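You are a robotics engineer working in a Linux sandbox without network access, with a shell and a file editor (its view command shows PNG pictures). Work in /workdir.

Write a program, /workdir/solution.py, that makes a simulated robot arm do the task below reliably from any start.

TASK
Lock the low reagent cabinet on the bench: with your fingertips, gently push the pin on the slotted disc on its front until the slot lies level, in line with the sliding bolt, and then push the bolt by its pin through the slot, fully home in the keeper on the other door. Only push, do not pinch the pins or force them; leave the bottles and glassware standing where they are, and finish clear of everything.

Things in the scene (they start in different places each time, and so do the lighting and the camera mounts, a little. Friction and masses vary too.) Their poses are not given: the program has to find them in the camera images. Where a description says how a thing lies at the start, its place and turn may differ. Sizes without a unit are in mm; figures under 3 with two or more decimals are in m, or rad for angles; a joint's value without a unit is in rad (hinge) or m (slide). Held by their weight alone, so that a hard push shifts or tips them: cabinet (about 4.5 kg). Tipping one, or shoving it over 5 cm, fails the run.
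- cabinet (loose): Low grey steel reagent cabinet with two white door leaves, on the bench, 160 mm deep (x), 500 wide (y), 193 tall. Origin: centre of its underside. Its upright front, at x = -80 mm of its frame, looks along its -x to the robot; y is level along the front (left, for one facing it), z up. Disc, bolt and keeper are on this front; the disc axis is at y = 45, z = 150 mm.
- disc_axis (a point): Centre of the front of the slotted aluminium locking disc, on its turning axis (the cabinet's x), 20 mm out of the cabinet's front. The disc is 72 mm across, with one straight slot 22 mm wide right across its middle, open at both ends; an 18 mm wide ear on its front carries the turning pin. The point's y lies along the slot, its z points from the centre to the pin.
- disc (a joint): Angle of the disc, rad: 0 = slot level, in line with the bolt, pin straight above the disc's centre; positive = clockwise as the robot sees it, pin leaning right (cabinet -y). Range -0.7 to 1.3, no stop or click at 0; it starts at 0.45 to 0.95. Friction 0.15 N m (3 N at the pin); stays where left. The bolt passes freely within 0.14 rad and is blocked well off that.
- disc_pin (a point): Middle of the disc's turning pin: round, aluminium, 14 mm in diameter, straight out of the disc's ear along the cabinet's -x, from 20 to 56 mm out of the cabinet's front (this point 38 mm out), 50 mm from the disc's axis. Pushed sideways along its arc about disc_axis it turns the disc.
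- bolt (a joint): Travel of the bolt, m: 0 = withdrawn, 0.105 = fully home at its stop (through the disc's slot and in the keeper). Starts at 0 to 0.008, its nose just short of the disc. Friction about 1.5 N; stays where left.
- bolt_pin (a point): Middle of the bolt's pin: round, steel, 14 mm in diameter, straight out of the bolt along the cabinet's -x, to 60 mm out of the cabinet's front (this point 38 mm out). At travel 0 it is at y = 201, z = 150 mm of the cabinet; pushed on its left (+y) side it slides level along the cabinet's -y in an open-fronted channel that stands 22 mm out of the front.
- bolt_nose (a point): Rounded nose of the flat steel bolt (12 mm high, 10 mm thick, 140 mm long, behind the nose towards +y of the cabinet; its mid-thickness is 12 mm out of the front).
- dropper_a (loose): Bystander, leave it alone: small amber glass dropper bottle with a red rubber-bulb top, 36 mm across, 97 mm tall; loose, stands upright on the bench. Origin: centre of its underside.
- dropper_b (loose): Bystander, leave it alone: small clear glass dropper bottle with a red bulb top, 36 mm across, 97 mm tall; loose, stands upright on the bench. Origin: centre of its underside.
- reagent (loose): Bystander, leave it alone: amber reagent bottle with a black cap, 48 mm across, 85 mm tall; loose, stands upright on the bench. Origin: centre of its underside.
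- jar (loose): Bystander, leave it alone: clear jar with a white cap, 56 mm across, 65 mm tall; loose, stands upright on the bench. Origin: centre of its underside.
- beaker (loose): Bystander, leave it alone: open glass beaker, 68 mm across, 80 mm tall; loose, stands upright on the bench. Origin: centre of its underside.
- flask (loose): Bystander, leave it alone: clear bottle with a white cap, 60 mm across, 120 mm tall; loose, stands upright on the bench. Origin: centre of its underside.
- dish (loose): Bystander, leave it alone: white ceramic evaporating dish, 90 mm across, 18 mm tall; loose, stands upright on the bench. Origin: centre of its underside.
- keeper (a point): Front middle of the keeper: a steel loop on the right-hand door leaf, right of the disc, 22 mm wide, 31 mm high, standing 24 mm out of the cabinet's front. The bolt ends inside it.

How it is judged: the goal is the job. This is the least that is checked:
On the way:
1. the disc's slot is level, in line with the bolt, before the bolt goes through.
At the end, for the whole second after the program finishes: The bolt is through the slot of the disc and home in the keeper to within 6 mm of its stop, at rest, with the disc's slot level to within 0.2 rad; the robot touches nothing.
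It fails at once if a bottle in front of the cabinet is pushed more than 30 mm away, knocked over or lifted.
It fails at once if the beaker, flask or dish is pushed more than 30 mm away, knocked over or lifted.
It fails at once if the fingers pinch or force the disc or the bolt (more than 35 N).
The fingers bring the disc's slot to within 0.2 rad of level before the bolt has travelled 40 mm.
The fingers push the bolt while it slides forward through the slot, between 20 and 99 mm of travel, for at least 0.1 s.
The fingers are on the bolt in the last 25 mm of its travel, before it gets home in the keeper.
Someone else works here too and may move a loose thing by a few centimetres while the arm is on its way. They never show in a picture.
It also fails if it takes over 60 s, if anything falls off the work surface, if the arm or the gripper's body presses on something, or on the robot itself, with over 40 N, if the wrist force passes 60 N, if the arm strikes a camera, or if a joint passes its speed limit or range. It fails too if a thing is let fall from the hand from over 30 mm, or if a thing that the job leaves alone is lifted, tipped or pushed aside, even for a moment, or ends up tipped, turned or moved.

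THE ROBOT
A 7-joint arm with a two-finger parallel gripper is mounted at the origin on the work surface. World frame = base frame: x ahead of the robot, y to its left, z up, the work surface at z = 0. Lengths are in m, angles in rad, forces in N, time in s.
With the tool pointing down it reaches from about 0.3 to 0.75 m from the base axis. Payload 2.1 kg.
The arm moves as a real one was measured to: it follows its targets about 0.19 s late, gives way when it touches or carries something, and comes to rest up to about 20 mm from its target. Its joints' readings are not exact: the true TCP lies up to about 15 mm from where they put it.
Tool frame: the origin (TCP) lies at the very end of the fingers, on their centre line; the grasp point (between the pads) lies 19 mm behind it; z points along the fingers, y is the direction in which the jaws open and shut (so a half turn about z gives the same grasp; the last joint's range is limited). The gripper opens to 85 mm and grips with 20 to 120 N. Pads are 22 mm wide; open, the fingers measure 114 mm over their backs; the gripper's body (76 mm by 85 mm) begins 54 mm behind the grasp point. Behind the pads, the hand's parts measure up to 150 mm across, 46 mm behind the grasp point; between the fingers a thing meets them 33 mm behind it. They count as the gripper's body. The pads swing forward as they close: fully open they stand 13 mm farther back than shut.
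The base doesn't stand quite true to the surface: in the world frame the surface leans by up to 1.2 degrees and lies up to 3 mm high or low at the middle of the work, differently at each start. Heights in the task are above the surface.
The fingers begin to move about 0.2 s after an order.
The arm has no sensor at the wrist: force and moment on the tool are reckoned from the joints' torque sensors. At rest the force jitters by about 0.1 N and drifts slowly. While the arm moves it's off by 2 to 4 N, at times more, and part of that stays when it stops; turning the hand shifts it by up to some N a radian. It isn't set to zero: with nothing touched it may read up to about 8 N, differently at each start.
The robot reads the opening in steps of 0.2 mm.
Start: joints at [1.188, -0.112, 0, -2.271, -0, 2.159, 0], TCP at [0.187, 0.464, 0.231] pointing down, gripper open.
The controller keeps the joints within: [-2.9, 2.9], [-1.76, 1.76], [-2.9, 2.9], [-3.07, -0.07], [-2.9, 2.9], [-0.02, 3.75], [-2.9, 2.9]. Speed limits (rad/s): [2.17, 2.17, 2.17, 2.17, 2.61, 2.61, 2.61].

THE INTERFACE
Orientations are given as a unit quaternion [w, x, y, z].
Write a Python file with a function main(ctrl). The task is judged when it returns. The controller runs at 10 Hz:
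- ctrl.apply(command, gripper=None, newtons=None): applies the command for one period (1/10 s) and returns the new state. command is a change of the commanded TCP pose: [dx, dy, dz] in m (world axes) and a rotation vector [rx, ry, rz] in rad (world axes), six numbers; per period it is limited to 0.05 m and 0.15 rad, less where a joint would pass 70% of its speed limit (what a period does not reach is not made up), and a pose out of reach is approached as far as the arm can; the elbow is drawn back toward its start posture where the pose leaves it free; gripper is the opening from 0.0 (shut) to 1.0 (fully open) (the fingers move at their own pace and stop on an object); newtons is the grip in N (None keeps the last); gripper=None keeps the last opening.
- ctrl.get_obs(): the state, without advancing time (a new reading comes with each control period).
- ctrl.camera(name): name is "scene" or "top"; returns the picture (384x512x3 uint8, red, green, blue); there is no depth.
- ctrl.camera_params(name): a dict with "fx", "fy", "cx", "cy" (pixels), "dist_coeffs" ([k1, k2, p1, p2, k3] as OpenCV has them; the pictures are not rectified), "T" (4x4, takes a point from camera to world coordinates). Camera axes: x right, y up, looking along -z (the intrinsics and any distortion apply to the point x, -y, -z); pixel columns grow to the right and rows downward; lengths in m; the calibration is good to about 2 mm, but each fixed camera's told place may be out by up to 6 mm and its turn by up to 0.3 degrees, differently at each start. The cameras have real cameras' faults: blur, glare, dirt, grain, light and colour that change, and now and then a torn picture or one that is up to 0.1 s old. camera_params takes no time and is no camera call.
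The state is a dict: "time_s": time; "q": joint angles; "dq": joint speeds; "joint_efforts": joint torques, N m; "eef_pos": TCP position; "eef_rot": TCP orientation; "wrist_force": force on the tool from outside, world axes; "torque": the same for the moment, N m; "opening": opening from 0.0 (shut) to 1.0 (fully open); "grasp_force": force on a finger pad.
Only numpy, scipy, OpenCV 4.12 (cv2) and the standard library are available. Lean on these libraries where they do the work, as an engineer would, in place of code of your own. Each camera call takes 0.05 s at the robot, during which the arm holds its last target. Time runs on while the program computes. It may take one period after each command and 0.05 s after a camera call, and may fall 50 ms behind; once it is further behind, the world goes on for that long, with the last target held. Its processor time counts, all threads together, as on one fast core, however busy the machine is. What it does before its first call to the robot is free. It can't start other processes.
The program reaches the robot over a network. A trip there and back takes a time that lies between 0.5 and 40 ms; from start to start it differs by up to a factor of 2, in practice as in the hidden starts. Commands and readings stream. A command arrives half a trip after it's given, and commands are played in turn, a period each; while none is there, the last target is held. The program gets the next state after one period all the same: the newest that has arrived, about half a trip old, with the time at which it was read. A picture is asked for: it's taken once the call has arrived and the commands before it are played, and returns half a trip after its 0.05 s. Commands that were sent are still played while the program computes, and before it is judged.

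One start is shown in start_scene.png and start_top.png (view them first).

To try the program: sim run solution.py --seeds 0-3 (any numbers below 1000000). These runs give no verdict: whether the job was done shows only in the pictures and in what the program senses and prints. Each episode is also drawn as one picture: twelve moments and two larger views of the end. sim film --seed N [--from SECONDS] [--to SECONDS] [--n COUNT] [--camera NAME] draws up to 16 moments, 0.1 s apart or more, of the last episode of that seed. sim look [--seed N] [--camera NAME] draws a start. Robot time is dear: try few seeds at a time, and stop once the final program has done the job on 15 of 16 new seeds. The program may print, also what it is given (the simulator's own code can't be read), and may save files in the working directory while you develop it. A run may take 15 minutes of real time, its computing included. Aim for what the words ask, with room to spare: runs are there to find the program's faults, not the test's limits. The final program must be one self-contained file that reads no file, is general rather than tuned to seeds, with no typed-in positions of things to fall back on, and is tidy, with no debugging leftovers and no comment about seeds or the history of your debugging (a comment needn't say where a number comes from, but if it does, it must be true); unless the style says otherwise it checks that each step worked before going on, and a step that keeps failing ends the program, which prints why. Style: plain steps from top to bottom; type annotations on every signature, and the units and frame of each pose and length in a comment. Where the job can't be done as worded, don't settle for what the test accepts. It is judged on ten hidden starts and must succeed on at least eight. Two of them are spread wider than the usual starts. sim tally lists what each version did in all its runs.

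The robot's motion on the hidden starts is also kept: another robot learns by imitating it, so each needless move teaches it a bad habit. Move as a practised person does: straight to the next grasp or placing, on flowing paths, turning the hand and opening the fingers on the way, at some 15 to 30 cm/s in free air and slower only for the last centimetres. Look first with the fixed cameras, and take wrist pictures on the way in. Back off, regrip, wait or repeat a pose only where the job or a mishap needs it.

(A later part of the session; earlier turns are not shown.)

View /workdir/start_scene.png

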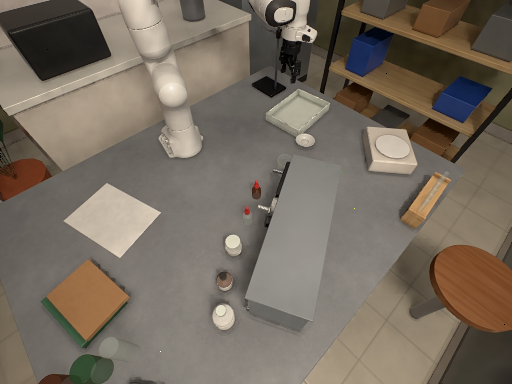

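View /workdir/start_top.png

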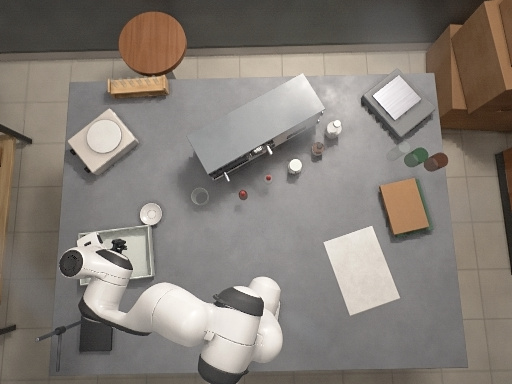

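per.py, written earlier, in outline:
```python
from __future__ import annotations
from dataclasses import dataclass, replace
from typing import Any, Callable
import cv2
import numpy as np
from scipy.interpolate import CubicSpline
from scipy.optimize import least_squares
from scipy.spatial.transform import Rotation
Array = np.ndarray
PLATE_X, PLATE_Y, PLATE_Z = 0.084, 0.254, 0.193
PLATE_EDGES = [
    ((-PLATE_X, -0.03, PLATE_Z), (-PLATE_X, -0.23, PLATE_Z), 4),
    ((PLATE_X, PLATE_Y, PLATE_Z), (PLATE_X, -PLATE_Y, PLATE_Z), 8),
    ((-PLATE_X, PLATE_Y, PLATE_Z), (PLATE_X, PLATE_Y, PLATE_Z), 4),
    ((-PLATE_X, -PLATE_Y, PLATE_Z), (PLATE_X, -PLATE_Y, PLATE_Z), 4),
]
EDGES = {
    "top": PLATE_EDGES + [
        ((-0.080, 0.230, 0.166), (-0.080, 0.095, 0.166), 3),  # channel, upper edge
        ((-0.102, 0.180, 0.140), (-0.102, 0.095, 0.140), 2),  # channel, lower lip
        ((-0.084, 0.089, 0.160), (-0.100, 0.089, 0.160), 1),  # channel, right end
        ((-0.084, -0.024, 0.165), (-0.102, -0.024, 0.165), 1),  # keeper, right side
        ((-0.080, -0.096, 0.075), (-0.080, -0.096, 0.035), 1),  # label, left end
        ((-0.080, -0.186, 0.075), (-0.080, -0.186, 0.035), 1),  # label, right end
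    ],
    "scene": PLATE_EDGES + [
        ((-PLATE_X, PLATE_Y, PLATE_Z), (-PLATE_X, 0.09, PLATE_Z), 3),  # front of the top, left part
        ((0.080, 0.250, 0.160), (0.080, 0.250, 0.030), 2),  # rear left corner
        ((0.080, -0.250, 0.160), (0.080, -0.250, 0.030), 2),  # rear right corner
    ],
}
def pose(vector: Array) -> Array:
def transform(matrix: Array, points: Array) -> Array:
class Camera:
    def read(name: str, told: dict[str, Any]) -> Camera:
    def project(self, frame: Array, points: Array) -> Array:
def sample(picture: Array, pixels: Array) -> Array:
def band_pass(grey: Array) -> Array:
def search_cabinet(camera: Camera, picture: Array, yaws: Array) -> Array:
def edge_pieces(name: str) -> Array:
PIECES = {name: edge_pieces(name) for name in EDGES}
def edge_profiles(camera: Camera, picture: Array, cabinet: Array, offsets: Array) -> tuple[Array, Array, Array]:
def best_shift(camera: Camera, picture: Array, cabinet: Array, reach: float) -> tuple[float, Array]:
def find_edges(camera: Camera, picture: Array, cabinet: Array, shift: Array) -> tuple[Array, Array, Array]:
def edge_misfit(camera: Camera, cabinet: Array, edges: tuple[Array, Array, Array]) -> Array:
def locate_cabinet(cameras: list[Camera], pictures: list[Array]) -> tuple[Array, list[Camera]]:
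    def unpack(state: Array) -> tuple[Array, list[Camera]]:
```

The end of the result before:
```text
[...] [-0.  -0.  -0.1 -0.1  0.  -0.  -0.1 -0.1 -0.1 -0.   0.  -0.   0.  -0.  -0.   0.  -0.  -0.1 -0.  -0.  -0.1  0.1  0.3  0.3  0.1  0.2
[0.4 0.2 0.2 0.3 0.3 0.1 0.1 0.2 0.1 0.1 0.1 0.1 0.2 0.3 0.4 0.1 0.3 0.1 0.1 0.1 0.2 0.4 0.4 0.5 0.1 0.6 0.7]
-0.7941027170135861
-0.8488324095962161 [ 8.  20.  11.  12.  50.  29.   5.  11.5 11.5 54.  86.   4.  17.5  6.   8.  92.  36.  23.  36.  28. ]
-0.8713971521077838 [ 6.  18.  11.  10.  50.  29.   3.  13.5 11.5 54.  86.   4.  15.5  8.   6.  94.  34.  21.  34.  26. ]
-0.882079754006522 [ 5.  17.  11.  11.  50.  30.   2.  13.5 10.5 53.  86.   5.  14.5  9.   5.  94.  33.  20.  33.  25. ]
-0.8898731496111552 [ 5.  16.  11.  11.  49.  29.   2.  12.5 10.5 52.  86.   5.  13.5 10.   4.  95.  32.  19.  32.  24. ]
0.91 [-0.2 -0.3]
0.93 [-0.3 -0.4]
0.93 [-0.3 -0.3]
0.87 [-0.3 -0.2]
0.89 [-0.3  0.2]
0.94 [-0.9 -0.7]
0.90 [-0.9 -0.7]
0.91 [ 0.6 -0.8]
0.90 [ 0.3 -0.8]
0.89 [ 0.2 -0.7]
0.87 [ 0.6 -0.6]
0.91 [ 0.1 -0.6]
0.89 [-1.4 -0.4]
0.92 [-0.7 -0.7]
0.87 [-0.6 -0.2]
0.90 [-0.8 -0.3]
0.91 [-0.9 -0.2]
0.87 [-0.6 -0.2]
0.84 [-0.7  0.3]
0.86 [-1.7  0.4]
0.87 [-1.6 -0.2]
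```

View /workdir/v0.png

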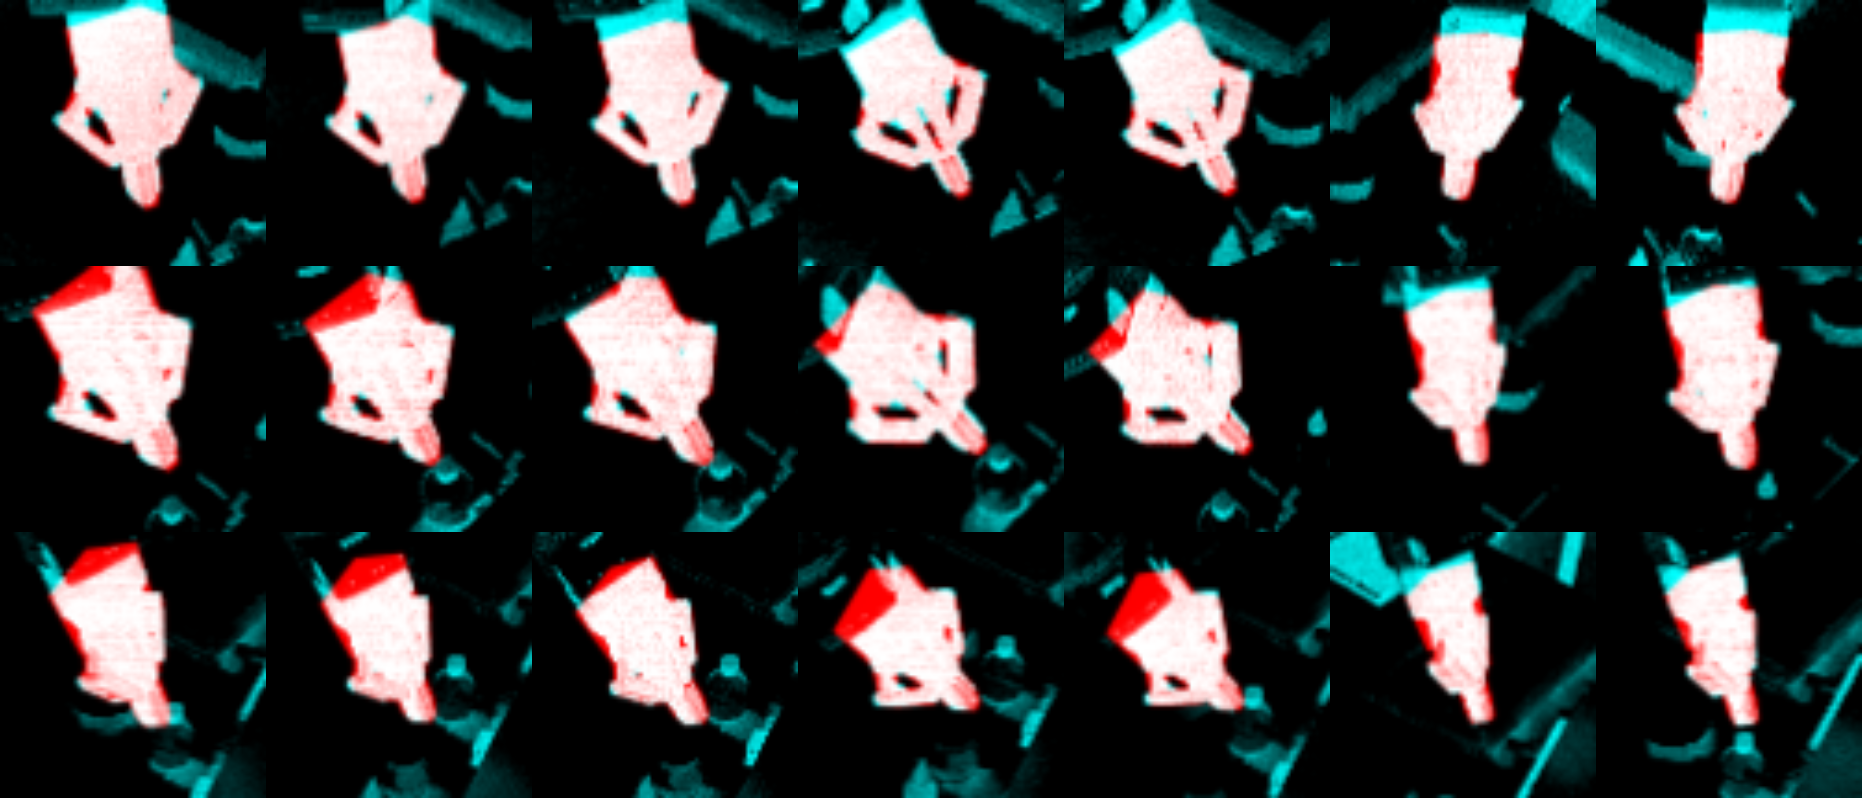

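```bash
cd /workdir; cat > pin.py <<'E'
from per import *
import pickle
def disc_pin(a): a=np.asarray(a); return np.stack([.045-.05*np.sin(a),.15+.05*np.cos(a)],-1)
def bolt_pin(t): t=np.asarray(t); return np.stack([.201-t,.15+0*t],-1)
def score(cam,pic,cab,yz,mode):
    out=np.linspace(.031,.053,8)
    P=np.dstack(np.broadcast_arrays(-.08-out,yz[:,:1],yz[:,1:]))
    px=cam.project(cab,P); n=(px[:,-1]-px[:,0])[:,::-1]*[1,-1]; n/=np.linalg.norm(n,axis=1,keepdims=True)
    r=.007*cam.matrix[0,0]/transform(np.linalg.inv(cam.place)@cab,P[0,0])[2]
    def prof(o): return sample(pic,px[:,:,None]+n[:,None,None]*np.array(o)[:,None]).mean(1)
    if mode==0:
        p=prof([-r-.75,-r+.75,r-.75,r+.75]); a=np.linalg.norm(p[:,0]-p[:,1],axis=-1);b=np.linalg.norm(p[:,2]-p[:,3],axis=-1)
        return np.sqrt(a)+np.sqrt(b)
    o=np.linspace(-r+.3,r-.3,7); p=prof(np.r_[o,-r-1,r+1,-r-2,r+2])
    N=lambda v:np.linalg.norm(v,axis=-1)
    ins=np.sqrt(np.minimum(N(p[:,:7]-p[:,7:8]),N(p[:,:7]-p[:,8:9]))+2).mean(1)
    return ins-.25*(np.sqrt(N(p[:,7]-p[:,9])+2)+np.sqrt(N(p[:,8]-p[:,10])+2))
if __name__=='__main__':
  O=[]
  for k in range(12):
    g=pickle.load(open(f'd/g{k}.pkl','rb'))
    cams=[Camera.read(n,g[n+'_p']) for n in ('top','scene')]; pics=[np.mean(g[n][:2],0).astype('f4') for n in ('top','scene')]
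    cab,cams=locate_cabinet(cams,pics)
    A=np.arange(-.7,1.3,.01);Tt=np.arange(-.015,.115,.0005); line='%2d '%k
    row=[]
    for f,X,sc in ((disc_pin,A,1),(bolt_pin,Tt,1000)):
      for mode in (0,1):
        S=[score(c,p,cab,f(X),mode) for c,p in zip(cams,pics)]
        line+=' | %5.2f %5.2f %5.2f'%tuple(X[s.argmax()]*sc for s in S+[S[0]+S[1]])
        im=np.full((140,260,3),255,'u1')
        for s,col in zip(S,((255,0,0),(0,0,255))): cv2.polylines(im,[np.c_[np.arange(len(s)),135-s*(5,13)[mode]].astype('i4')],False,col)
        row.append(im)
      for c,p in zip(cams,pics):
        yz=f(X[(S[0]+S[1]).argmax()]); Y,Xx=np.meshgrid(np.linspace(.04,-.04,180),np.linspace(-.085,-.147,140))
        a=cv2.remap(p,c.project(cab,np.dstack([Xx,Y+yz[0],Y*0+yz[1]])).astype('f4'),None,cv2.INTER_CUBIC).clip(0,255).astype('u1')[...,::-1].copy()
        a[-8:,[74,106]]=(0,0,255); row.append(a)
    print(line);O.append(np.hstack(row))
  cv2.imwrite('v0.png',np.vstack(O))
E
python3 pin.py
```

View /workdir/v0.png

```text
 0  |  0.57  0.65  0.62 |  0.45  0.67  0.64 |  8.50  4.00  5.00 |  6.00 110.00  6.00
 1  |  0.74  0.86  0.73 |  0.78  0.70  0.70 | -2.50  2.00  3.50 |  0.00 -1.50 -1.50
 2  |  1.03  0.52  0.64 |  0.65  0.67  0.65 |  0.50  2.00  1.50 | 56.00  2.50  2.00
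 3  |  0.54  0.48  0.47 |  0.50  0.46  0.50 |  6.50  2.50  3.50 |  4.50  3.00  4.50
 4  |  0.50  0.70  0.51 |  0.48  0.85  0.52 | 13.00  5.00 14.00 |  5.00  6.00  5.50
 5  |  0.73  1.03  0.71 |  0.66  1.09  0.53 |  9.00  8.00  8.50 |  6.00  8.50  8.50
 6  |  0.84  0.82  0.83 |  0.68  0.76  0.75 |  3.50  5.00  4.00 |  2.50  5.50  4.50
 7  |  0.92  0.84  0.84 |  0.84  0.83  0.83 |  7.00  6.50  7.00 |  8.00  3.50  7.50
 8  |  0.92  0.87  0.88 |  0.79  0.81  0.81 |  0.50 -14.50 -5.50 |  2.50 -15.00  3.00
 9  |  0.88  0.64  0.66 |  0.56  0.65  0.64 |  3.50  1.00  2.50 |  3.00  3.00  3.00
10  |  0.76  0.86  0.76 |  0.69  1.18  0.69 | -0.50  2.50  2.50 |  0.50  0.50  0.50
11  |  0.74  0.88  0.89 |  0.65  0.65  0.65 |  3.00  3.50  3.50 | -3.00  5.00  0.00
```

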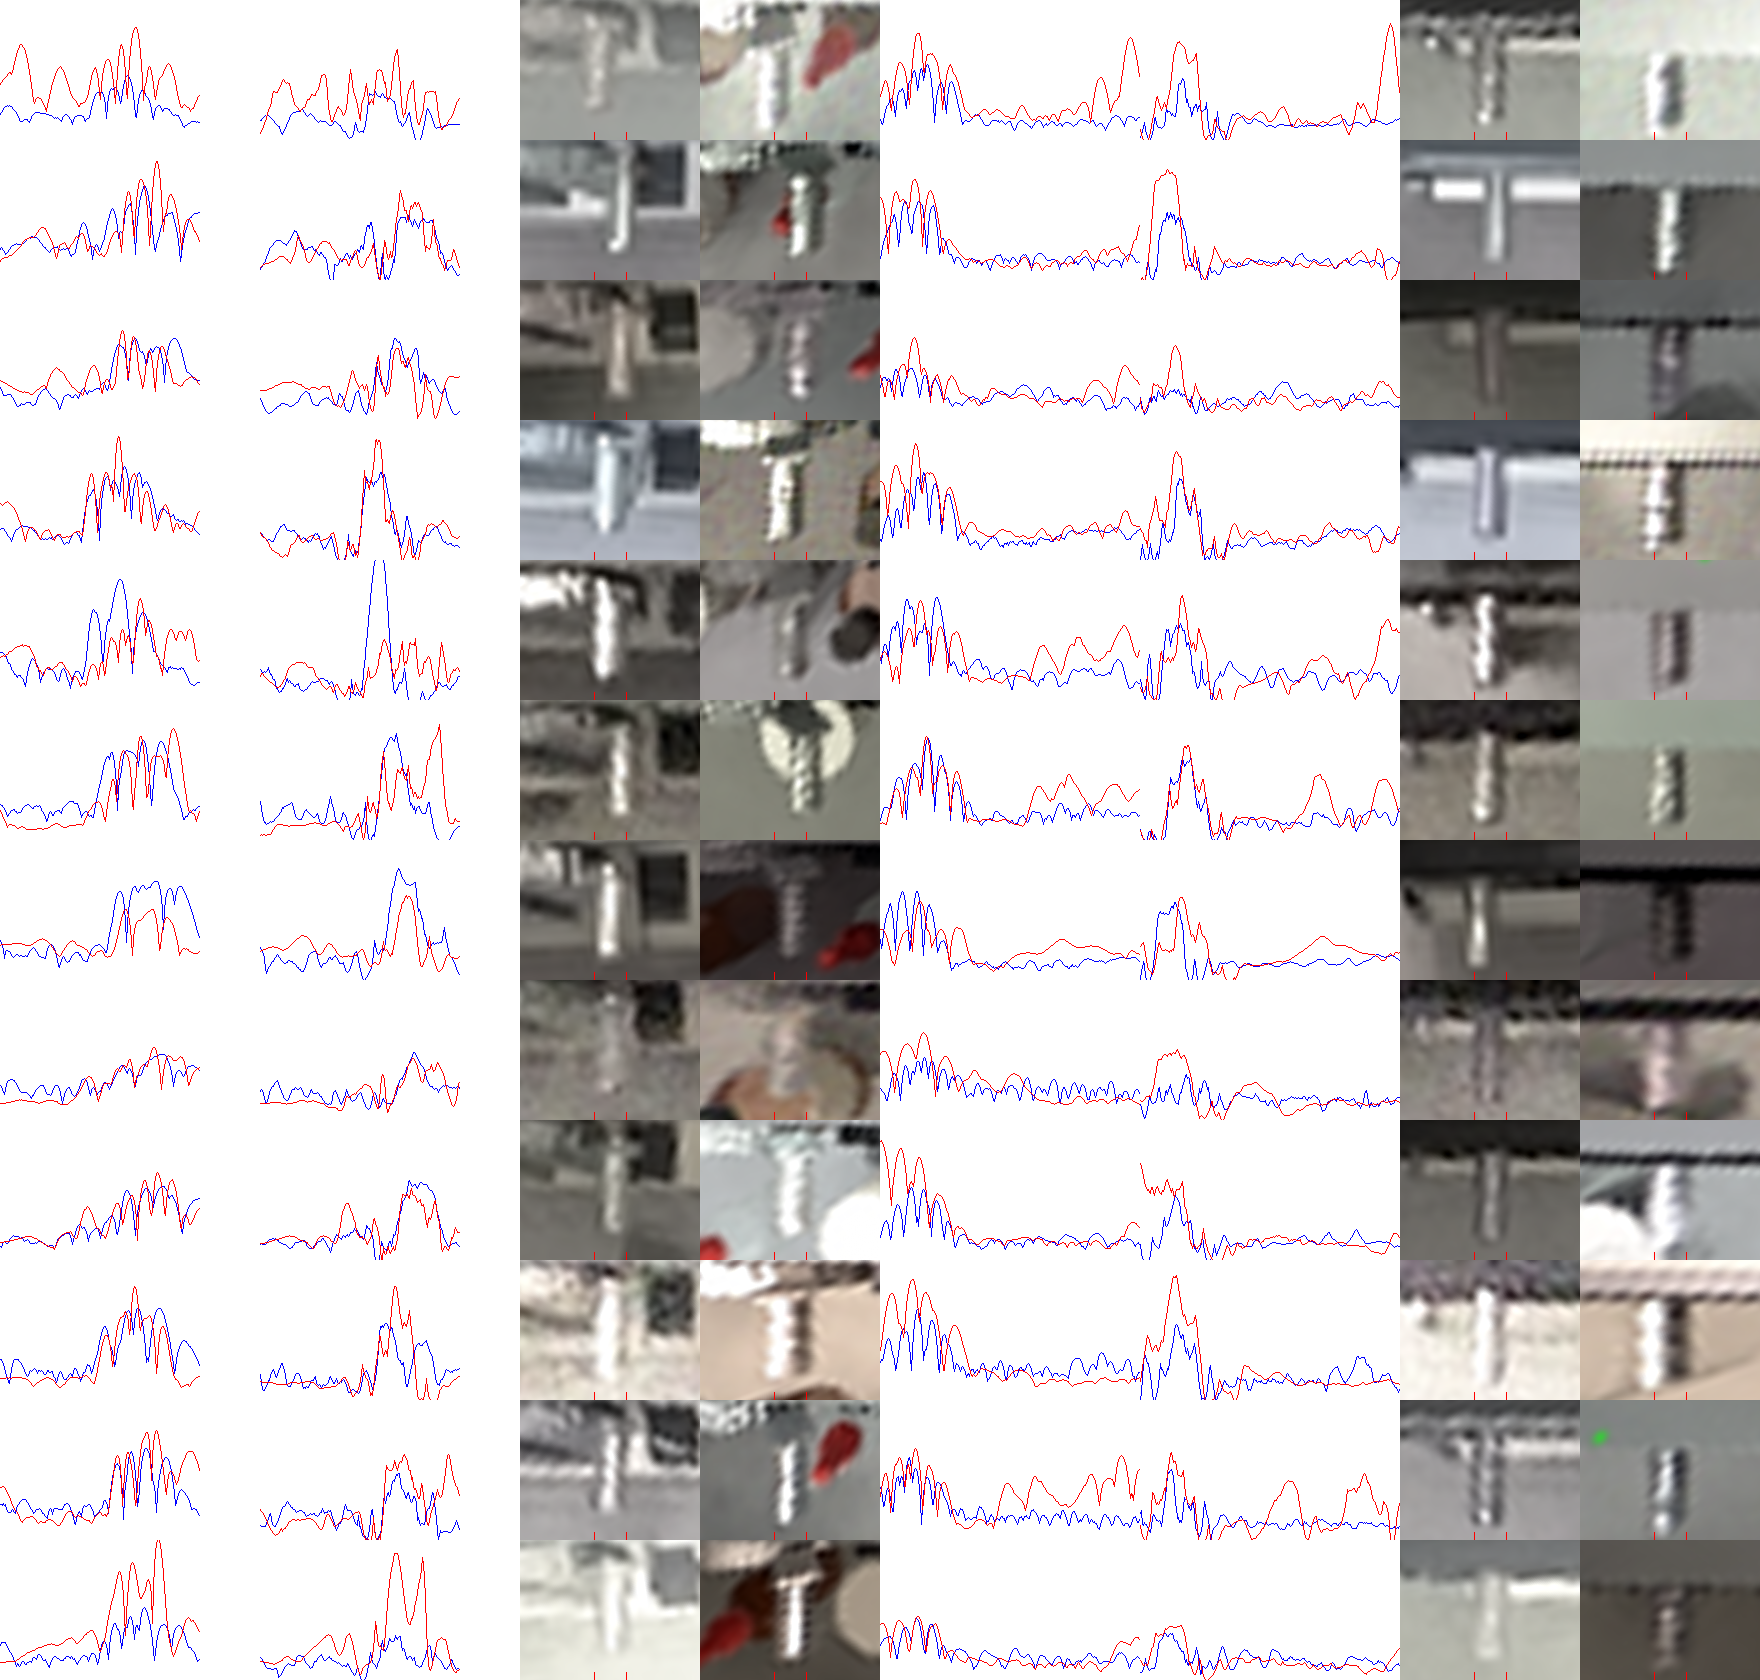

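```bash
cd /workdir; cat > solution.py <<'E'
"""Lock the reagent cabinet: turn the slotted disc level, then slide the bolt home.

Both pins are pushed with the flat side of the shut fingertips. The two fixed cameras find the
cabinet and then the gripper beside it, which takes out the errors of cameras and joints alike.

Frames (lengths in m, angles in rad, poses as 4x4 matrices):
  world    the robot's base
  cabinet  origin under its centre, x into its front, y to the left, z up
  tool     origin at the fingertips, z along the fingers, y along the jaws' travel
"""
from __future__ import annotations

from dataclasses import dataclass, replace
from typing import Any, Callable

import cv2
import numpy as np
from scipy.interpolate import PchipInterpolator
from scipy.ndimage import gaussian_filter1d
from scipy.optimize import least_squares
from scipy.spatial.transform import Rotation, Slerp

Array = np.ndarray
Edges = tuple[Array, Array, Array]  # per piece of edge: place (pixels), unit normal, weight

# The lock; cabinet frame, m and rad.
FRONT_X = -0.080
DISC_Y, LOCK_Z = 0.045, 0.150  # the disc's axis; the bolt runs at the same height
DISC_ARM = 0.050  # from the disc's axis to its pin
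BOLT_Y = 0.201  # the bolt's pin when withdrawn
BOLT_STROKE = 0.105
PIN_RADIUS = 0.007
LEVEL_WITHIN = 0.14  # rad
HOME_WITHIN = 0.006

# The front seen from above, in the plane z = PLAN_Z: (out from, out to, y from, y to) in m, and shade.
PLAN_Z = 0.165
FRONT_PATTERN = [
    (0.0, 0.035, -0.230, 0.230, 0.3),  # doors
    (0.0, 0.025, 0.089, 0.242, -1.0),  # channel
    (0.0, 0.025, -0.024, 0.080, -0.3),  # disc and keeper
    (0.019, 0.030, -0.180, -0.096, -0.6),  # label
]

# Straight edges that each camera sees: (from, to, number of pieces); cabinet frame, m.
TOP_X, TOP_Y, TOP_Z = 0.084, 0.254, 0.193  # the top plate overhangs the body
TOP_EDGES = [
    ((-TOP_X, -0.030, TOP_Z), (-TOP_X, -0.230, TOP_Z), 4),
    ((TOP_X, TOP_Y, TOP_Z), (TOP_X, -TOP_Y, TOP_Z), 8),
    ((-TOP_X, TOP_Y, TOP_Z), (TOP_X, TOP_Y, TOP_Z), 4),
    ((-TOP_X, -TOP_Y, TOP_Z), (TOP_X, -TOP_Y, TOP_Z), 4),
]
EDGES = {
    "top": TOP_EDGES + [
        ((-0.080, 0.230, 0.162), (-0.080, 0.095, 0.162), 3),  # channel, upper edge
        ((-0.102, 0.180, 0.143), (-0.102, 0.095, 0.143), 2),  # channel, lower edge
        ((-0.084, 0.089, 0.160), (-0.100, 0.089, 0.160), 1),  # channel, right end
        ((-0.084, -0.024, 0.165), (-0.102, -0.024, 0.165), 1),  # keeper, right side
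        ((-0.080, -0.096, 0.075), (-0.080, -0.096, 0.035), 1),  # label, left end
        ((-0.080, -0.186, 0.075), (-0.080, -0.186, 0.035), 1),  # label, right end
    ],
    "scene": TOP_EDGES + [
        ((-TOP_X, TOP_Y, TOP_Z), (-TOP_X, 0.090, TOP_Z), 3),  # top plate, above the channel
        ((0.080, 0.250, 0.160), (0.080, 0.250, 0.030), 2),  # rear left corner
        ((0.080, -0.250, 0.160), (0.080, -0.250, 0.030), 2),  # rear right corner
    ],
}

# Outline of the shut gripper. Each part is the hull of some boxes and has a mirror image in y.
# A box is (centre y, centre z, half size x, half size y, half size z); tool frame, mm.
GRIPPER_PARTS = [
    [(0, 0, 11, 5, 0), (0, -16, 11, 11, 0), (0, -45, 11, 11, 0)],  # fingertips
    [(0, -49, 12.5, 29, 2)],  # their brackets
    [(26, -52, 10.5, 5, 5), (52, -86, 10.5, 5, 5)],  # outer link
    [(8, -48, 13.5, 5, 4), (13, -100, 13.5, 10, 5)],  # inner link
    [(52, -86, 4, 5, 5), (30, -108, 4, 8, 8)],  # crank
    [(0, -95, 19, 32, 0), (0, -150, 24, 32, 0)],  # palm
]

# Pushing; m, rad, m/s, N, s.
HAND_TILT = 0.42  # the hand leans back from the front, clear of the cabinet's top
PUSH_X = FRONT_X - 0.044  # where along the pins the fingers push; cabinet frame
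PUSH_DEPTH = 0.012  # from the fingers' end back to where they meet a pin
PIN_TO_FINGER = PIN_RADIUS + 0.011  # between their centre lines, in contact
RUN_UP = 0.012  # gap to a pin before a push
HOVER_Z = 0.245  # a height of the pushing spot that clears both pins; cabinet frame
TRAVEL_SPEED, NEAR_SPEED, PUSH_SPEED, CREEP_SPEED = 0.28, 0.10, 0.06, 0.025
ACCELERATION = 0.6  # m/s^2
BUMP_FORCE = 14.0
STOP_FORCE = 7.0
PERIOD, ARM_LAG = 0.1, 0.22
TRIES = 3


class StepFailed(Exception):
    """A step did not work; the message says why."""


# ---------------------------------------------------------------- geometry

def pose(vector: Array | list[float]) -> Array:
    """Pose from six numbers: a position (m) and a rotation vector (rad)."""
    matrix = np.eye(4)
    matrix[:3, :3] = cv2.Rodrigues(np.asarray(vector[3:], float))[0]
    matrix[:3, 3] = vector[:3]
    return matrix


def transform(frame: Array, points: Array) -> Array:
    """Points (..., 3) of a frame, in the frame in which its pose is given; m."""
    return np.asarray(points) @ frame[:3, :3].T + frame[:3, 3]


def disc_pin(angle: Array | float) -> Array:
    """The pushing spot on the disc pin's axis at a disc angle (rad); cabinet frame, m."""
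    return np.stack(np.broadcast_arrays(
        PUSH_X, DISC_Y - DISC_ARM * np.sin(angle), LOCK_Z + DISC_ARM * np.cos(angle)), axis=-1)


def bolt_pin(travel: Array | float) -> Array:
    """The pushing spot on the bolt pin's axis at a bolt travel (m); cabinet frame, m."""
    return np.stack(np.broadcast_arrays(PUSH_X, BOLT_Y - travel, LOCK_Z), axis=-1)


def left(distance: float) -> Array:
    """A shift (m) to the left along the front; cabinet frame."""
    return np.array([0.0, distance, 0.0])


def above(point: Array) -> Array:
    """The hovering place over a point, a little farther from the front; cabinet frame, m."""
    return np.array([PUSH_X - 0.012, point[1], HOVER_Z])


# ---------------------------------------------------------------- cameras

@dataclass
class Camera:
    """A fixed camera with its latest picture."""
    name: str
    matrix: Array  # intrinsics, pixels
    distortion: Array
    place: Array  # its pose in the world, with OpenCV's axes (y down, looking along z)
    picture: Array | None = None

    @staticmethod
    def read(ctrl: Any, name: str) -> Camera:
        told = ctrl.camera_params(name)
        matrix = np.array([[told["fx"], 0, told["cx"]], [0, told["fy"], told["cy"]], [0, 0, 1]])
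        return Camera(name, matrix, np.array(told["dist_coeffs"]), told["T"] @ np.diag([1, -1, -1, 1]))

    def project(self, frame: Array, points: Array) -> Array:
        """Pixels of points (..., 3; m) of a frame whose pose in the world is `frame`."""
        seen = transform(np.linalg.inv(self.place) @ frame, points)
        zero = np.zeros(3)
        pixels, _ = cv2.projectPoints(seen.reshape(-1, 3), zero, zero, self.matrix, self.distortion)
        return pixels.reshape(*seen.shape[:-1], 2)

    def sample(self, pixels: Array) -> Array:
        """Colours (..., 3) of the picture at sub-pixel places (..., 2)."""
        grid = pixels.reshape(-1, pixels.shape[-2], 2).astype(np.float32)
        colours = cv2.remap(self.picture, grid, None, cv2.INTER_LINEAR, borderMode=cv2.BORDER_REPLICATE)
        return colours.reshape(*pixels.shape[:-1], 3)

    def across(self, lines: Array, offsets: Array) -> Array:
        """Mean colours (line, offset, 3) along image lines (line, point, 2) shifted sideways; pixels."""
        return self.sample(lines[:, :, None] + normals(lines)[:, None, None] * offsets[:, None]).mean(axis=1)


def normals(lines: Array) -> Array:
    """Unit normals of image lines (line, point, 2)."""
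    normal = (lines[:, -1] - lines[:, 0])[:, ::-1] * [1, -1]
    return normal / np.linalg.norm(normal, axis=1, keepdims=True)


# ---------------------------------------------------------------- finding the cabinet

EDGE_PIECES = {  # (piece, point, 3); cabinet frame, m
    name: np.concatenate([np.linspace(a, b, 8 * n + 2)[1:-1].reshape(n, 8, 3) for a, b, n in edges])
    for name, edges in EDGES.items()
}


def band_pass(grey: Array) -> Array:
    """A grey picture without its grain and its slow shading."""
    return cv2.GaussianBlur(grey, (0, 0), 0.8) - cv2.GaussianBlur(grey, (0, 0), 5)


def search_front(top: Camera, yaws: Array) -> Array:
    """Rough pose of the cabinet in the world, at one of `yaws` (rad), from the pattern of its front."""
    cell = 0.004  # m
    x, y = np.meshgrid(np.arange(0.25, 0.85, cell), np.arange(-0.55, 0.55, cell), indexing="ij")
    plan = top.sample(top.project(np.eye(4), np.dstack([x, y, np.full_like(x, PLAN_Z)])))
    plan = cv2.copyMakeBorder(band_pass(np.log(plan.mean(axis=2) + 10)), 55, 55, 65, 65, cv2.BORDER_CONSTANT)
    u, v = np.mgrid[-55:56, -65:66] * cell
    found = []
    for yaw in yaws:
        out, along = -np.cos(yaw) * u - np.sin(yaw) * v, np.cos(yaw) * v - np.sin(yaw) * u
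        pattern = np.zeros(u.shape, np.float32)
        for near, far, start, end, shade in FRONT_PATTERN:
            pattern[(near < out) & (out < far) & (start < along) & (along < end)] = shade
        _, score, _, (column, row) = cv2.minMaxLoc(cv2.matchTemplate(plan, band_pass(pattern), cv2.TM_CCORR))
        found.append((score, x[row, column], y[row, column], yaw))
    _, front_x, front_y, yaw = max(found)
    return pose([front_x, front_y, 0, 0, 0, yaw]) @ pose([-FRONT_X, 0, 0, 0, 0, 0])


def edge_contrast(camera: Camera, lines: Array, offsets: Array) -> Array:
    """Colour step (line, offset) across image lines shifted sideways by `offsets` (pixels)."""
    return np.linalg.norm(camera.across(lines, offsets + 0.75) - camera.across(lines, offsets - 0.75), axis=-1)


def align_edges(camera: Camera, cabinet: Array, reach: float) -> tuple[float, Array]:
    """Share of the cabinet's edges found at the best image shift up to `reach`, and that shift; pixels."""
    lines = camera.project(cabinet, EDGE_PIECES[camera.name])
    offsets = np.arange(-13.5, 13.6, 0.5)
    contrast = edge_contrast(camera, lines, offsets)
    votes = np.tanh(contrast / (4 * np.median(contrast) + 2))
    shifts = np.mgrid[-reach:reach + 0.1:0.5, -reach:reach + 0.1:0.5].reshape(2, -1).T
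    score = np.mean([np.interp(shifts @ n, offsets, vote) for n, vote in zip(normals(lines), votes)], axis=0)
    return score.max(), shifts[score.argmax()]


def find_edges(camera: Camera, cabinet: Array, shift: Array) -> Edges:
    """The picture's edges next to the cabinet's, after an image shift (pixels)."""
    lines = camera.project(cabinet, EDGE_PIECES[camera.name]) + shift
    offsets = np.arange(-2, 2.01, 0.125)
    contrast = edge_contrast(camera, lines, offsets)
    peak = np.clip(contrast - 0.7 * contrast.max(axis=1, keepdims=True), 1e-6, None)
    offset = peak @ offsets / peak.sum(axis=1)
    weight = np.minimum(contrast.max(axis=1) / 15, 1) * (np.abs(offset) < 1.7)
    return lines.mean(axis=1) + normals(lines) * offset[:, None], normals(lines), weight


def edge_misfit(camera: Camera, cabinet: Array, edges: Edges) -> Array:
    """Distances from the cabinet's edges to the found ones, in units of their 0.3 pixel scatter."""
    found, normal, weight = edges
    middle = camera.project(cabinet, EDGE_PIECES[camera.name].mean(axis=1))
    return ((middle - found) * normal).sum(axis=1) * weight / 0.3


def locate_cabinet(cameras: list[Camera], yaws: Array) -> tuple[Array, list[Camera]]:
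    """The cabinet's pose in the world, and the cameras with their places corrected to agree on it."""
    rough = search_front(cameras[0], yaws)
    pivot = pose([FRONT_X, 0.1, 0, 0, 0, 0])  # amid the dark parts, which the search places best
    guesses = [rough @ pivot @ pose([0, 0, 0, 0, 0, yaw]) @ np.linalg.inv(pivot)
               for yaw in np.arange(-0.06, 0.061, 0.01)]
    matches = [[align_edges(camera, guess, 9) for camera in cameras] for guess in guesses]
    best = np.argmax([sum(score for score, _ in match) for match in matches])
    # Expected errors (m, rad) of the cabinet, which stands on the bench, and of each camera.
    spread = np.array([1, 1, 0.003, 0.01, 0.01, 1] + 2 * (3 * [0.003] + 3 * [0.0025]))

    def unpack(state: Array) -> tuple[Array, list[Camera]]:
        corrected = [replace(c, place=c.place @ pose(e)) for c, e in zip(cameras, state[6:].reshape(2, 6))]
        return guesses[best] @ pose(state[:6]), corrected

    def misfit(state: Array, edges: list[Edges]) -> Array:
        cabinet, corrected = unpack(state)
        return np.concatenate([edge_misfit(c, cabinet, e) for c, e in zip(corrected, edges)] + [state / spread])

    state = np.zeros(18)
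    for shifts in ([shift for _, shift in matches[best]], np.zeros((2, 2))):
        cabinet, corrected = unpack(state)
        edges = [find_edges(camera, cabinet, shift) for camera, shift in zip(corrected, shifts)]
        state = least_squares(misfit, state, loss="soft_l1", x_scale=0.003, ftol=1e-3, args=(edges,)).x
    return unpack(state)


# ---------------------------------------------------------------- finding the pins and the gripper

def pin_evidence(camera: Camera, cabinet: Array, spots: Array) -> Array:
    """How well a pin-wide stripe stands out from both its flanks at each spot (cabinet frame, m)."""
    along = np.outer(FRONT_X - np.linspace(0.031, 0.053, 8) - PUSH_X, [1, 0, 0])
    lines = camera.project(cabinet, spots[:, None] + along)
    depth = transform(np.linalg.inv(camera.place) @ cabinet, spots[0])[2]
    radius = PIN_RADIUS * camera.matrix[0, 0] / depth  # pixels
    inside = camera.across(lines, np.linspace(0.3 - radius, radius - 0.3, 7))
    flanks = camera.across(lines, np.array([-radius - 1, radius + 1]))
    beyond = camera.across(lines, np.array([-radius - 2, radius + 2]))
    contrast = np.linalg.norm(inside[:, :, None] - flanks[:, None], axis=-1).min(axis=2)
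    clutter = np.linalg.norm(flanks - beyond, axis=-1)
    return np.sqrt(contrast + 2).mean(axis=1) - 0.5 * np.sqrt(clutter + 2).mean(axis=1)


GRIPPER_HULLS = [  # corner points; tool frame, m
    np.array([(i * hx, side * (y + j * hy), z + k * hz)
              for y, z, hx, hy, hz in part for i in (-1, 1) for j in (-1, 1) for k in (-1, 1)]) / 1000
    for part in GRIPPER_PARTS for side in (-1, 1)
]
PATCH, PATCH_REACH, OVERSAMPLE = 72, 8, 6  # size of the gripper's template and its search, pixels


def silhouette(camera: Camera, tool: Array, hulls: list[Array], corner: Array) -> Array:
    """Cover (0 to 1) of the image patch at `corner` (pixels) by hulls of the tool frame."""
    fine = np.zeros((PATCH * OVERSAMPLE,) * 2, np.uint8)
    for hull in hulls:
        pixels = (camera.project(tool, hull) - corner + 0.5) * OVERSAMPLE - 0.5
        cv2.fillConvexPoly(fine, cv2.convexHull(np.rint(pixels * 16).astype(np.int32)), 1, shift=4)
    return cv2.resize(fine.astype(np.float32), (PATCH, PATCH), interpolation=cv2.INTER_AREA)


def match_gripper(camera: Camera, tool: Array) -> tuple[float, Array]:
    """Correlation and image shift (pixels) of the black gripper from its pose `tool` in the world."""
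    corner = np.rint(camera.project(tool, np.array([0, 0, -0.06])) - PATCH / 2)
    template = cv2.GaussianBlur(silhouette(camera, tool, GRIPPER_HULLS, corner), (0, 0), 0.5)
    shown = silhouette(camera, tool, [np.clip(h, [-1, -1, -0.105], 1) for h in GRIPPER_HULLS], corner)
    mask = cv2.dilate((shown > 0.5).astype(np.uint8), np.ones((7, 7)))
    size = PATCH + 2 * PATCH_REACH
    grey = cv2.getRectSubPix(camera.picture.mean(axis=2), (size, size), tuple(corner + (PATCH - 1) / 2))
    black, bench = np.percentile(grey, [3, 60])
    darkness = 1 - np.clip((grey - black) / (0.8 * (bench - black) + 1), 0, 1).astype(np.float32)
    scores = np.nan_to_num(cv2.matchTemplate(darkness, template, cv2.TM_CCOEFF_NORMED, mask=mask))
    _, score, _, place = cv2.minMaxLoc(cv2.resize(scores, None, fx=8, fy=8, interpolation=cv2.INTER_CUBIC))
    return score, (np.array(place) + 0.5) / 8 - 0.5 - PATCH_REACH


class Sight:
    """What the cameras have shown of the cabinet and of the error in the arm's readings."""

    def __init__(self, ctrl: Any) -> None:
        self.ctrl = ctrl
        self.told = [Camera.read(ctrl, name) for name in ("top", "scene")]
        self.cameras = self.told  # with their places corrected
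        self.cabinet = np.eye(4)  # its pose in the world
        self.hand_error = np.zeros(3)  # true TCP less its reading; world, m
        self.hand_covariance = np.eye(3) * 0.006 ** 2

    def take_pictures(self, count: int = 1) -> None:
        for told, camera in zip(self.told, self.cameras):
            shots = [self.ctrl.camera(camera.name) for _ in range(count)]
            told.picture = camera.picture = np.mean(shots, axis=0, dtype=np.float32)

    def find_cabinet(self) -> None:
        self.take_pictures(2)
        self.cabinet, self.cameras = locate_cabinet(self.told, np.radians(np.arange(-54, 55, 3)))

    def look(self, arm: Arm) -> None:
        self.take_pictures()
        print("cab", [align_edges(c, self.cabinet, 1) for c in self.cameras])
        if min(align_edges(c, self.cabinet, 1)[0] for c in self.cameras) < 0.6:
            self.cabinet, self.cameras = locate_cabinet(self.told, np.radians(np.arange(-54, 55, 3)))
        self.hand_covariance += np.eye(3) * 0.002 ** 2
        for camera in self.cameras[1:]:
            tool = arm.reading()
            tool[:3, 3] += self.hand_error
            score, shift = match_gripper(camera, tool)
            pixels = camera.project(np.eye(4), transform(tool, [0, 0, -0.06]) + np.vstack([np.zeros(3), np.eye(3) * 0.001]))
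            jacobian = (pixels[1:] - pixels[0]).T / 0.001
            gain = self.hand_covariance @ jacobian.T @ np.linalg.inv(jacobian @ self.hand_covariance @ jacobian.T + np.eye(2) * 0.3 ** 2)
            self.hand_error = self.hand_error + gain @ shift
            self.hand_covariance = (np.eye(3) - gain @ jacobian) @ self.hand_covariance
            print("hand", score, shift, self.hand_error.round(4))

    def find_pin(self, pin: Callable[[Array], Array], values: Array) -> float:
        """The joint value, out of `values` about 0.5 mm apart, at which the pictures show a pin."""
        evidence = sum(pin_evidence(camera, self.cabinet, pin(values)) for camera in self.cameras)
        return float(values[gaussian_filter1d(evidence, 3).argmax()])

    def disc_angle(self) -> float:
        """The disc's angle in the latest pictures; rad."""
        return self.find_pin(disc_pin, np.arange(-0.7, 1.3, 0.01))

    def bolt_travel(self) -> float:
        """The bolt's travel in the latest pictures; m."""
        return self.find_pin(bolt_pin, np.arange(-0.005, BOLT_STROKE + 0.005, 0.0005))


# ---------------------------------------------------------------- moving

# The hand's one attitude in the cabinet frame: leaning back, with the jaws' travel across the front.
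HAND_TURN = Rotation.from_euler("YZX", [-HAND_TILT, np.pi / 2, np.pi])
SPOT_TO_TCP = HAND_TURN.apply([0, 0, PUSH_DEPTH])  # cabinet frame, m


def timed_path(points: Array, speeds: list[float]) -> tuple[Array, Array]:
    """A smooth path from rest to rest through points (m) at speeds (m/s): place and progress per period."""
    knots = np.r_[0, np.cumsum(np.linalg.norm(np.diff(points, axis=0), axis=1) + 1e-6)]
    marks = np.linspace(0, knots[-1], 300)
    middles = (marks[1:] + marks[:-1]) / 2
    ramp = np.sqrt(2 * ACCELERATION * np.minimum(middles, knots[-1] - middles))
    times = np.r_[0, np.cumsum(np.diff(marks) / np.minimum(np.interp(middles, knots, speeds), ramp))]
    gone = np.interp(np.linspace(0, times[-1], int(times[-1] / PERIOD) + 2)[1:], times, marks)
    return PchipInterpolator(knots, points)(gone), gone / knots[-1]


class Arm:
    """Leads the pushing spot of the fingers along paths of the cabinet frame."""

    def __init__(self, ctrl: Any, sight: Sight) -> None:
        self.ctrl, self.sight = ctrl, sight
        self.state = ctrl.get_obs()
        self.aim = self.reading()  # the TCP pose that the joints should read; world
        self.sent = self.aim  # the commanded TCP pose; world
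        self.trim = np.zeros(6)  # added to the aim against sag and friction; world, m and rad
        self.past = [(self.state["time_s"] - 1, self.aim)]  # aims, with their times (s)

    def reading(self) -> Array:
        """The TCP pose by the joints' readings; world."""
        turn = Rotation.from_quat(self.state["eef_rot"], scalar_first=True)
        return pose(np.r_[self.state["eef_pos"], turn.as_rotvec()])

    def spot(self, tcp: Array) -> Array:
        """Where the pushing spot is when the joints read the pose `tcp`; cabinet frame, m."""
        return transform(np.linalg.inv(self.sight.cabinet), tcp[:3, 3] + self.sight.hand_error) - SPOT_TO_TCP

    def force(self) -> Array:
        """Force on the tool, not zeroed; cabinet axes, N."""
        return self.state["wrist_force"] @ self.sight.cabinet[:3, :3]

    def step(self, aim: Array) -> None:
        """One period toward a TCP pose (world), trimming out what the arm falls short beyond its lag."""
        goal = pose(np.r_[0, 0, 0, self.trim[3:]]) @ aim
        goal[:3, 3] = aim[:3, 3] + self.trim[:3]
        self.state = self.ctrl.apply(difference(goal, self.sent), gripper=0.0, newtons=20)
        self.aim, self.sent = aim, goal
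        self.past = self.past[-5:] + [(self.state["time_s"], aim)]
        times = [time for time, _ in self.past]
        errors = np.array([difference(earlier, self.reading()) for _, earlier in self.past])
        self.trim += 0.2 * np.array([np.interp(times[-1] - ARM_LAG, times, e) for e in errors.T])

    def follow(self, route: list[tuple[Array, float]], halt: Callable[[], bool] | None = None) -> bool:
        """Pass through (point in the cabinet frame, m; speed, m/s). False if `halt` ended it early."""
        points = np.array([self.spot(self.aim)] + [point for point, _ in route])
        path, progress = timed_path(points, [route[0][1]] + [speed for _, speed in route])
        cabinet = self.sight.cabinet
        turns = Slerp([0, 1], Rotation.from_matrix([self.aim[:3, :3], cabinet[:3, :3] @ HAND_TURN.as_matrix()]))
        for point, turn in zip(path, turns(np.clip(progress, 0, 1)).as_rotvec()):
            self.step(pose(np.r_[transform(cabinet, point + SPOT_TO_TCP) - self.sight.hand_error, turn]))
            if halt and halt():
                return False
        return True

    def settle(self, within: float) -> None:
        """Let the arm catch up with its aim, to `within` (m)."""
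        for count in range(10):
            self.step(self.aim)
            if count and np.linalg.norm(difference(self.aim, self.reading())[:3]) < within:
                break


def difference(goal: Array, start: Array) -> Array:
    """Shift (m) and rotation vector (rad) from one pose to another; world axes."""
    return np.r_[goal[:3, 3] - start[:3, 3], cv2.Rodrigues(goal[:3, :3] @ start[:3, :3].T)[0].ravel()]


def main(ctrl: Any) -> None:
    sight = Sight(ctrl)
    sight.find_cabinet()
    arm = Arm(ctrl, sight)
    angle = sight.disc_angle()
    print("disc", angle, "bolt", sight.bolt_travel())
    start = disc_pin(angle) - left(PIN_TO_FINGER + RUN_UP)
    hover = above(start)
    middle = (arm.spot(arm.aim) + hover) / 2 + [0, 0, 0.03]
    arm.follow([(middle, TRAVEL_SPEED), (hover, TRAVEL_SPEED)])
    arm.settle(0.01)
    sight.look(arm)
    arc = [(disc_pin(a) - left(PIN_TO_FINGER), CREEP_SPEED) for a in np.linspace(angle, 0, 5)]
    arm.follow([(start + [0, 0, 0.012], NEAR_SPEED), (start + left(0.004), 0.04)] + arc)
    arm.settle(0.001)
    sight.look(arm)
    here = arm.spot(arm.aim)
    print("at", arm.spot(arm.reading()))
    start = bolt_pin(0.0) + left(PIN_TO_FINGER + RUN_UP)
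    arm.follow([(here + [-0.004, -0.004, 0.012], NEAR_SPEED), (above(here + left(0.02)), 0.15), (above(start - left(0.05)) - [0, 0, 0.02], TRAVEL_SPEED),
                (start + [-0.004, 0, 0.03], 0.15), (start, NEAR_SPEED)])
    arm.settle(0.01)
    sight.look(arm)
    print("disc", sight.disc_angle(), "bolt", sight.bolt_travel())
    rest = arm.force()
    ok = arm.follow([(bolt_pin(0.0) + left(PIN_TO_FINGER), 0.04), (bolt_pin(0.05) + left(PIN_TO_FINGER), PUSH_SPEED), (bolt_pin(0.085) + left(PIN_TO_FINGER), PUSH_SPEED), (bolt_pin(0.1) + left(PIN_TO_FINGER), CREEP_SPEED),
                (bolt_pin(0.12) + left(PIN_TO_FINGER), CREEP_SPEED)], lambda: (arm.force() - rest)[1] > 9)
    print("at", ok, arm.spot(arm.reading()))
    sight.look(arm)
    here = arm.spot(arm.reading())
    arm.follow([(here + [-0.002, 0.012, 0.004], NEAR_SPEED), (here + [-0.06, 0.03, 0.09], TRAVEL_SPEED)])
    arm.settle(0.01)
    sight.look(arm)
    print("disc", sight.disc_angle(), "bolt", sight.bolt_travel())
E
cat > mk.sh <<'E'
#!/bin/bash
# development copy of solution.py that records what it sees
mkdir -p r
cat solution.py > dev.py
cat >> dev.py <<'P'

_main=main
def main(ctrl):
    import pickle,zlib
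    class Rec:
        ev=[]
        def __getattr__(s,n): return getattr(ctrl,n)
        def apply(s,c,**k):
            o=ctrl.apply(c,**k); a=G.get('arm'); s.ev.append(('a',np.array(c),o,a.aim.copy(),a.sight.cabinet.copy(),a.sight.hand_error.copy())); return o
        def camera(s,n):
            p=ctrl.camera(n); s.ev.append(('c',n,p,ctrl.get_obs())); return p
    G={}; init=Arm.__init__
    def hook(self,*a): init(self,*a); G['arm']=self
    Arm.__init__=hook
    r=Rec(); ps={n:ctrl.camera_params(n) for n in ('top','scene')}
    try: _main(r)
    finally:
        for n in ps:
            for _ in range(2): r.camera(n)
        name='r/%04d.pkl'%(zlib.crc32(ps['top']['T'].tobytes())%10000); print(name)
        pickle.dump(dict(ps=ps,ev=r.ev),open(name,'wb'))
P
E
chmod +x mk.sh; ./mk.sh; sim run dev.py --seeds 0-1
```

```text
seed 0: ran (15.32 s, 0.12 s of it while the program computed)
  peaks (forces smoothed over 0.04 s; joint_speed as a share of its limit): {'wrist_N': 7.64, 'joint_speed': 0.34}
  printed:
    disc 0.4900000000000011 bolt 0.005499999999999992
    cab [(np.float64(0.9667919355776049), array([-0.5,  0. ])), (np.float64(0.8429232971854569), array([ 0.5, -0.5]))]
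    hand 0.8786669969558716 [ 0.4375 -0.5625] [0.0001 0.0017 0.0012]
    cab [(np.float64(0.9508463962844864), array([0. , 0.5])), (np.float64(0.8810787303611762), array([0.5, 0. ]))]
    hand 0.8341666460037231 [-0.8125 -0.5625] [-0.0028  0.0016  0.0011]
    at [-0.12683046  0.02748686  0.2012652 ]
    cab [(np.float64(0.9643177760058436), array([0., 0.])), (np.float64(0.8633840607958679), array([ 0. , -0.5]))]
    hand 0.8668409585952759 [-0.3125  0.1875] [-0.0035  0.0017 -0.0002]
    disc -0.05999999999999939 bolt 0.005999999999999991
    at True [-0.12539498  0.113612    0.15092593]
    cab [(np.float64(0.9800030321910463), array([0., 0.])), (np.float64(0.8632420041596276), array([ 0. , -0.5]))]
    hand 0.844275951385498 [-0.4375  0.3125] [-0.0037 -0.     -0.0004]
    cab [(np.float64(0.9480150449898556), array([1., 0.])), (np.float64(0.8112897419851237), array([-1. ,  0.5]))]
    hand 0.8675602674484253 [-0.4375  0.6875] [-0.0043 -0.0004 -0.0029]
    disc 0.13000000000000078 bolt 0.1094999999999999
    r/3719.pkl
seed 1: ran (16.12 s, 0.25 s of it while the program computed)
  peaks (forces smoothed over 0.04 s; joint_speed as a share of its limit): {'wrist_N': 7.49, 'joint_speed': 0.39}
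  printed:
    disc 0.7200000000000013 bolt -0.0005000000000000039
    cab [(np.float64(0.9911349518545742), array([0., 0.])), (np.float64(0.9492291918507328), array([0., 0.]))]
    hand 0.8863013982772827 [1.4375 0.1875] [ 0.0028  0.0025 -0.0006]
    cab [(np.float64(0.615336559430182), array([-1. ,  0.5])), (np.float64(0.4923713755215524), array([-1., -1.]))]
    hand 0.8636724948883057 [-0.6875 -1.4375] [-0.0009  0.0038  0.0008]
    at [-0.13425592  0.01662015  0.20066171]
    cab [(np.float64(0.9838840283196548), array([0., 0.])), (np.float64(0.981955161801091), array([0., 0.]))]
    hand 0.8773373365402222 [-0.4375 -0.6875] [-0.0031  0.0045  0.0015]
    disc 0.13000000000000078 bolt 0.002999999999999993
    at True [-0.12514076  0.11067089  0.15010056]
    cab [(np.float64(0.9912391019387996), array([0. , 0.5])), (np.float64(0.9566951195398966), array([0., 0.]))]
    hand 0.8767861127853394 [-0.3125  0.5625] [-0.0026  0.0027  0.0011]
    cab [(np.float64(0.9923132685988116), array([0. , 0.5])), (np.float64(0.9441677729288737), array([0., 0.]))]
    hand 0.8984638452529907 [-1.3125 -0.3125] [-0.0048  0.      0.0025]
    disc 6.661338147750939e-16 bolt 0.1054999999999999
    r/1228.pkl
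seed 0 drawn, picture: /workdir/pics/film_17_0.png
seed 1 drawn, picture: /workdir/pics/film_17_1.png
2 run
```

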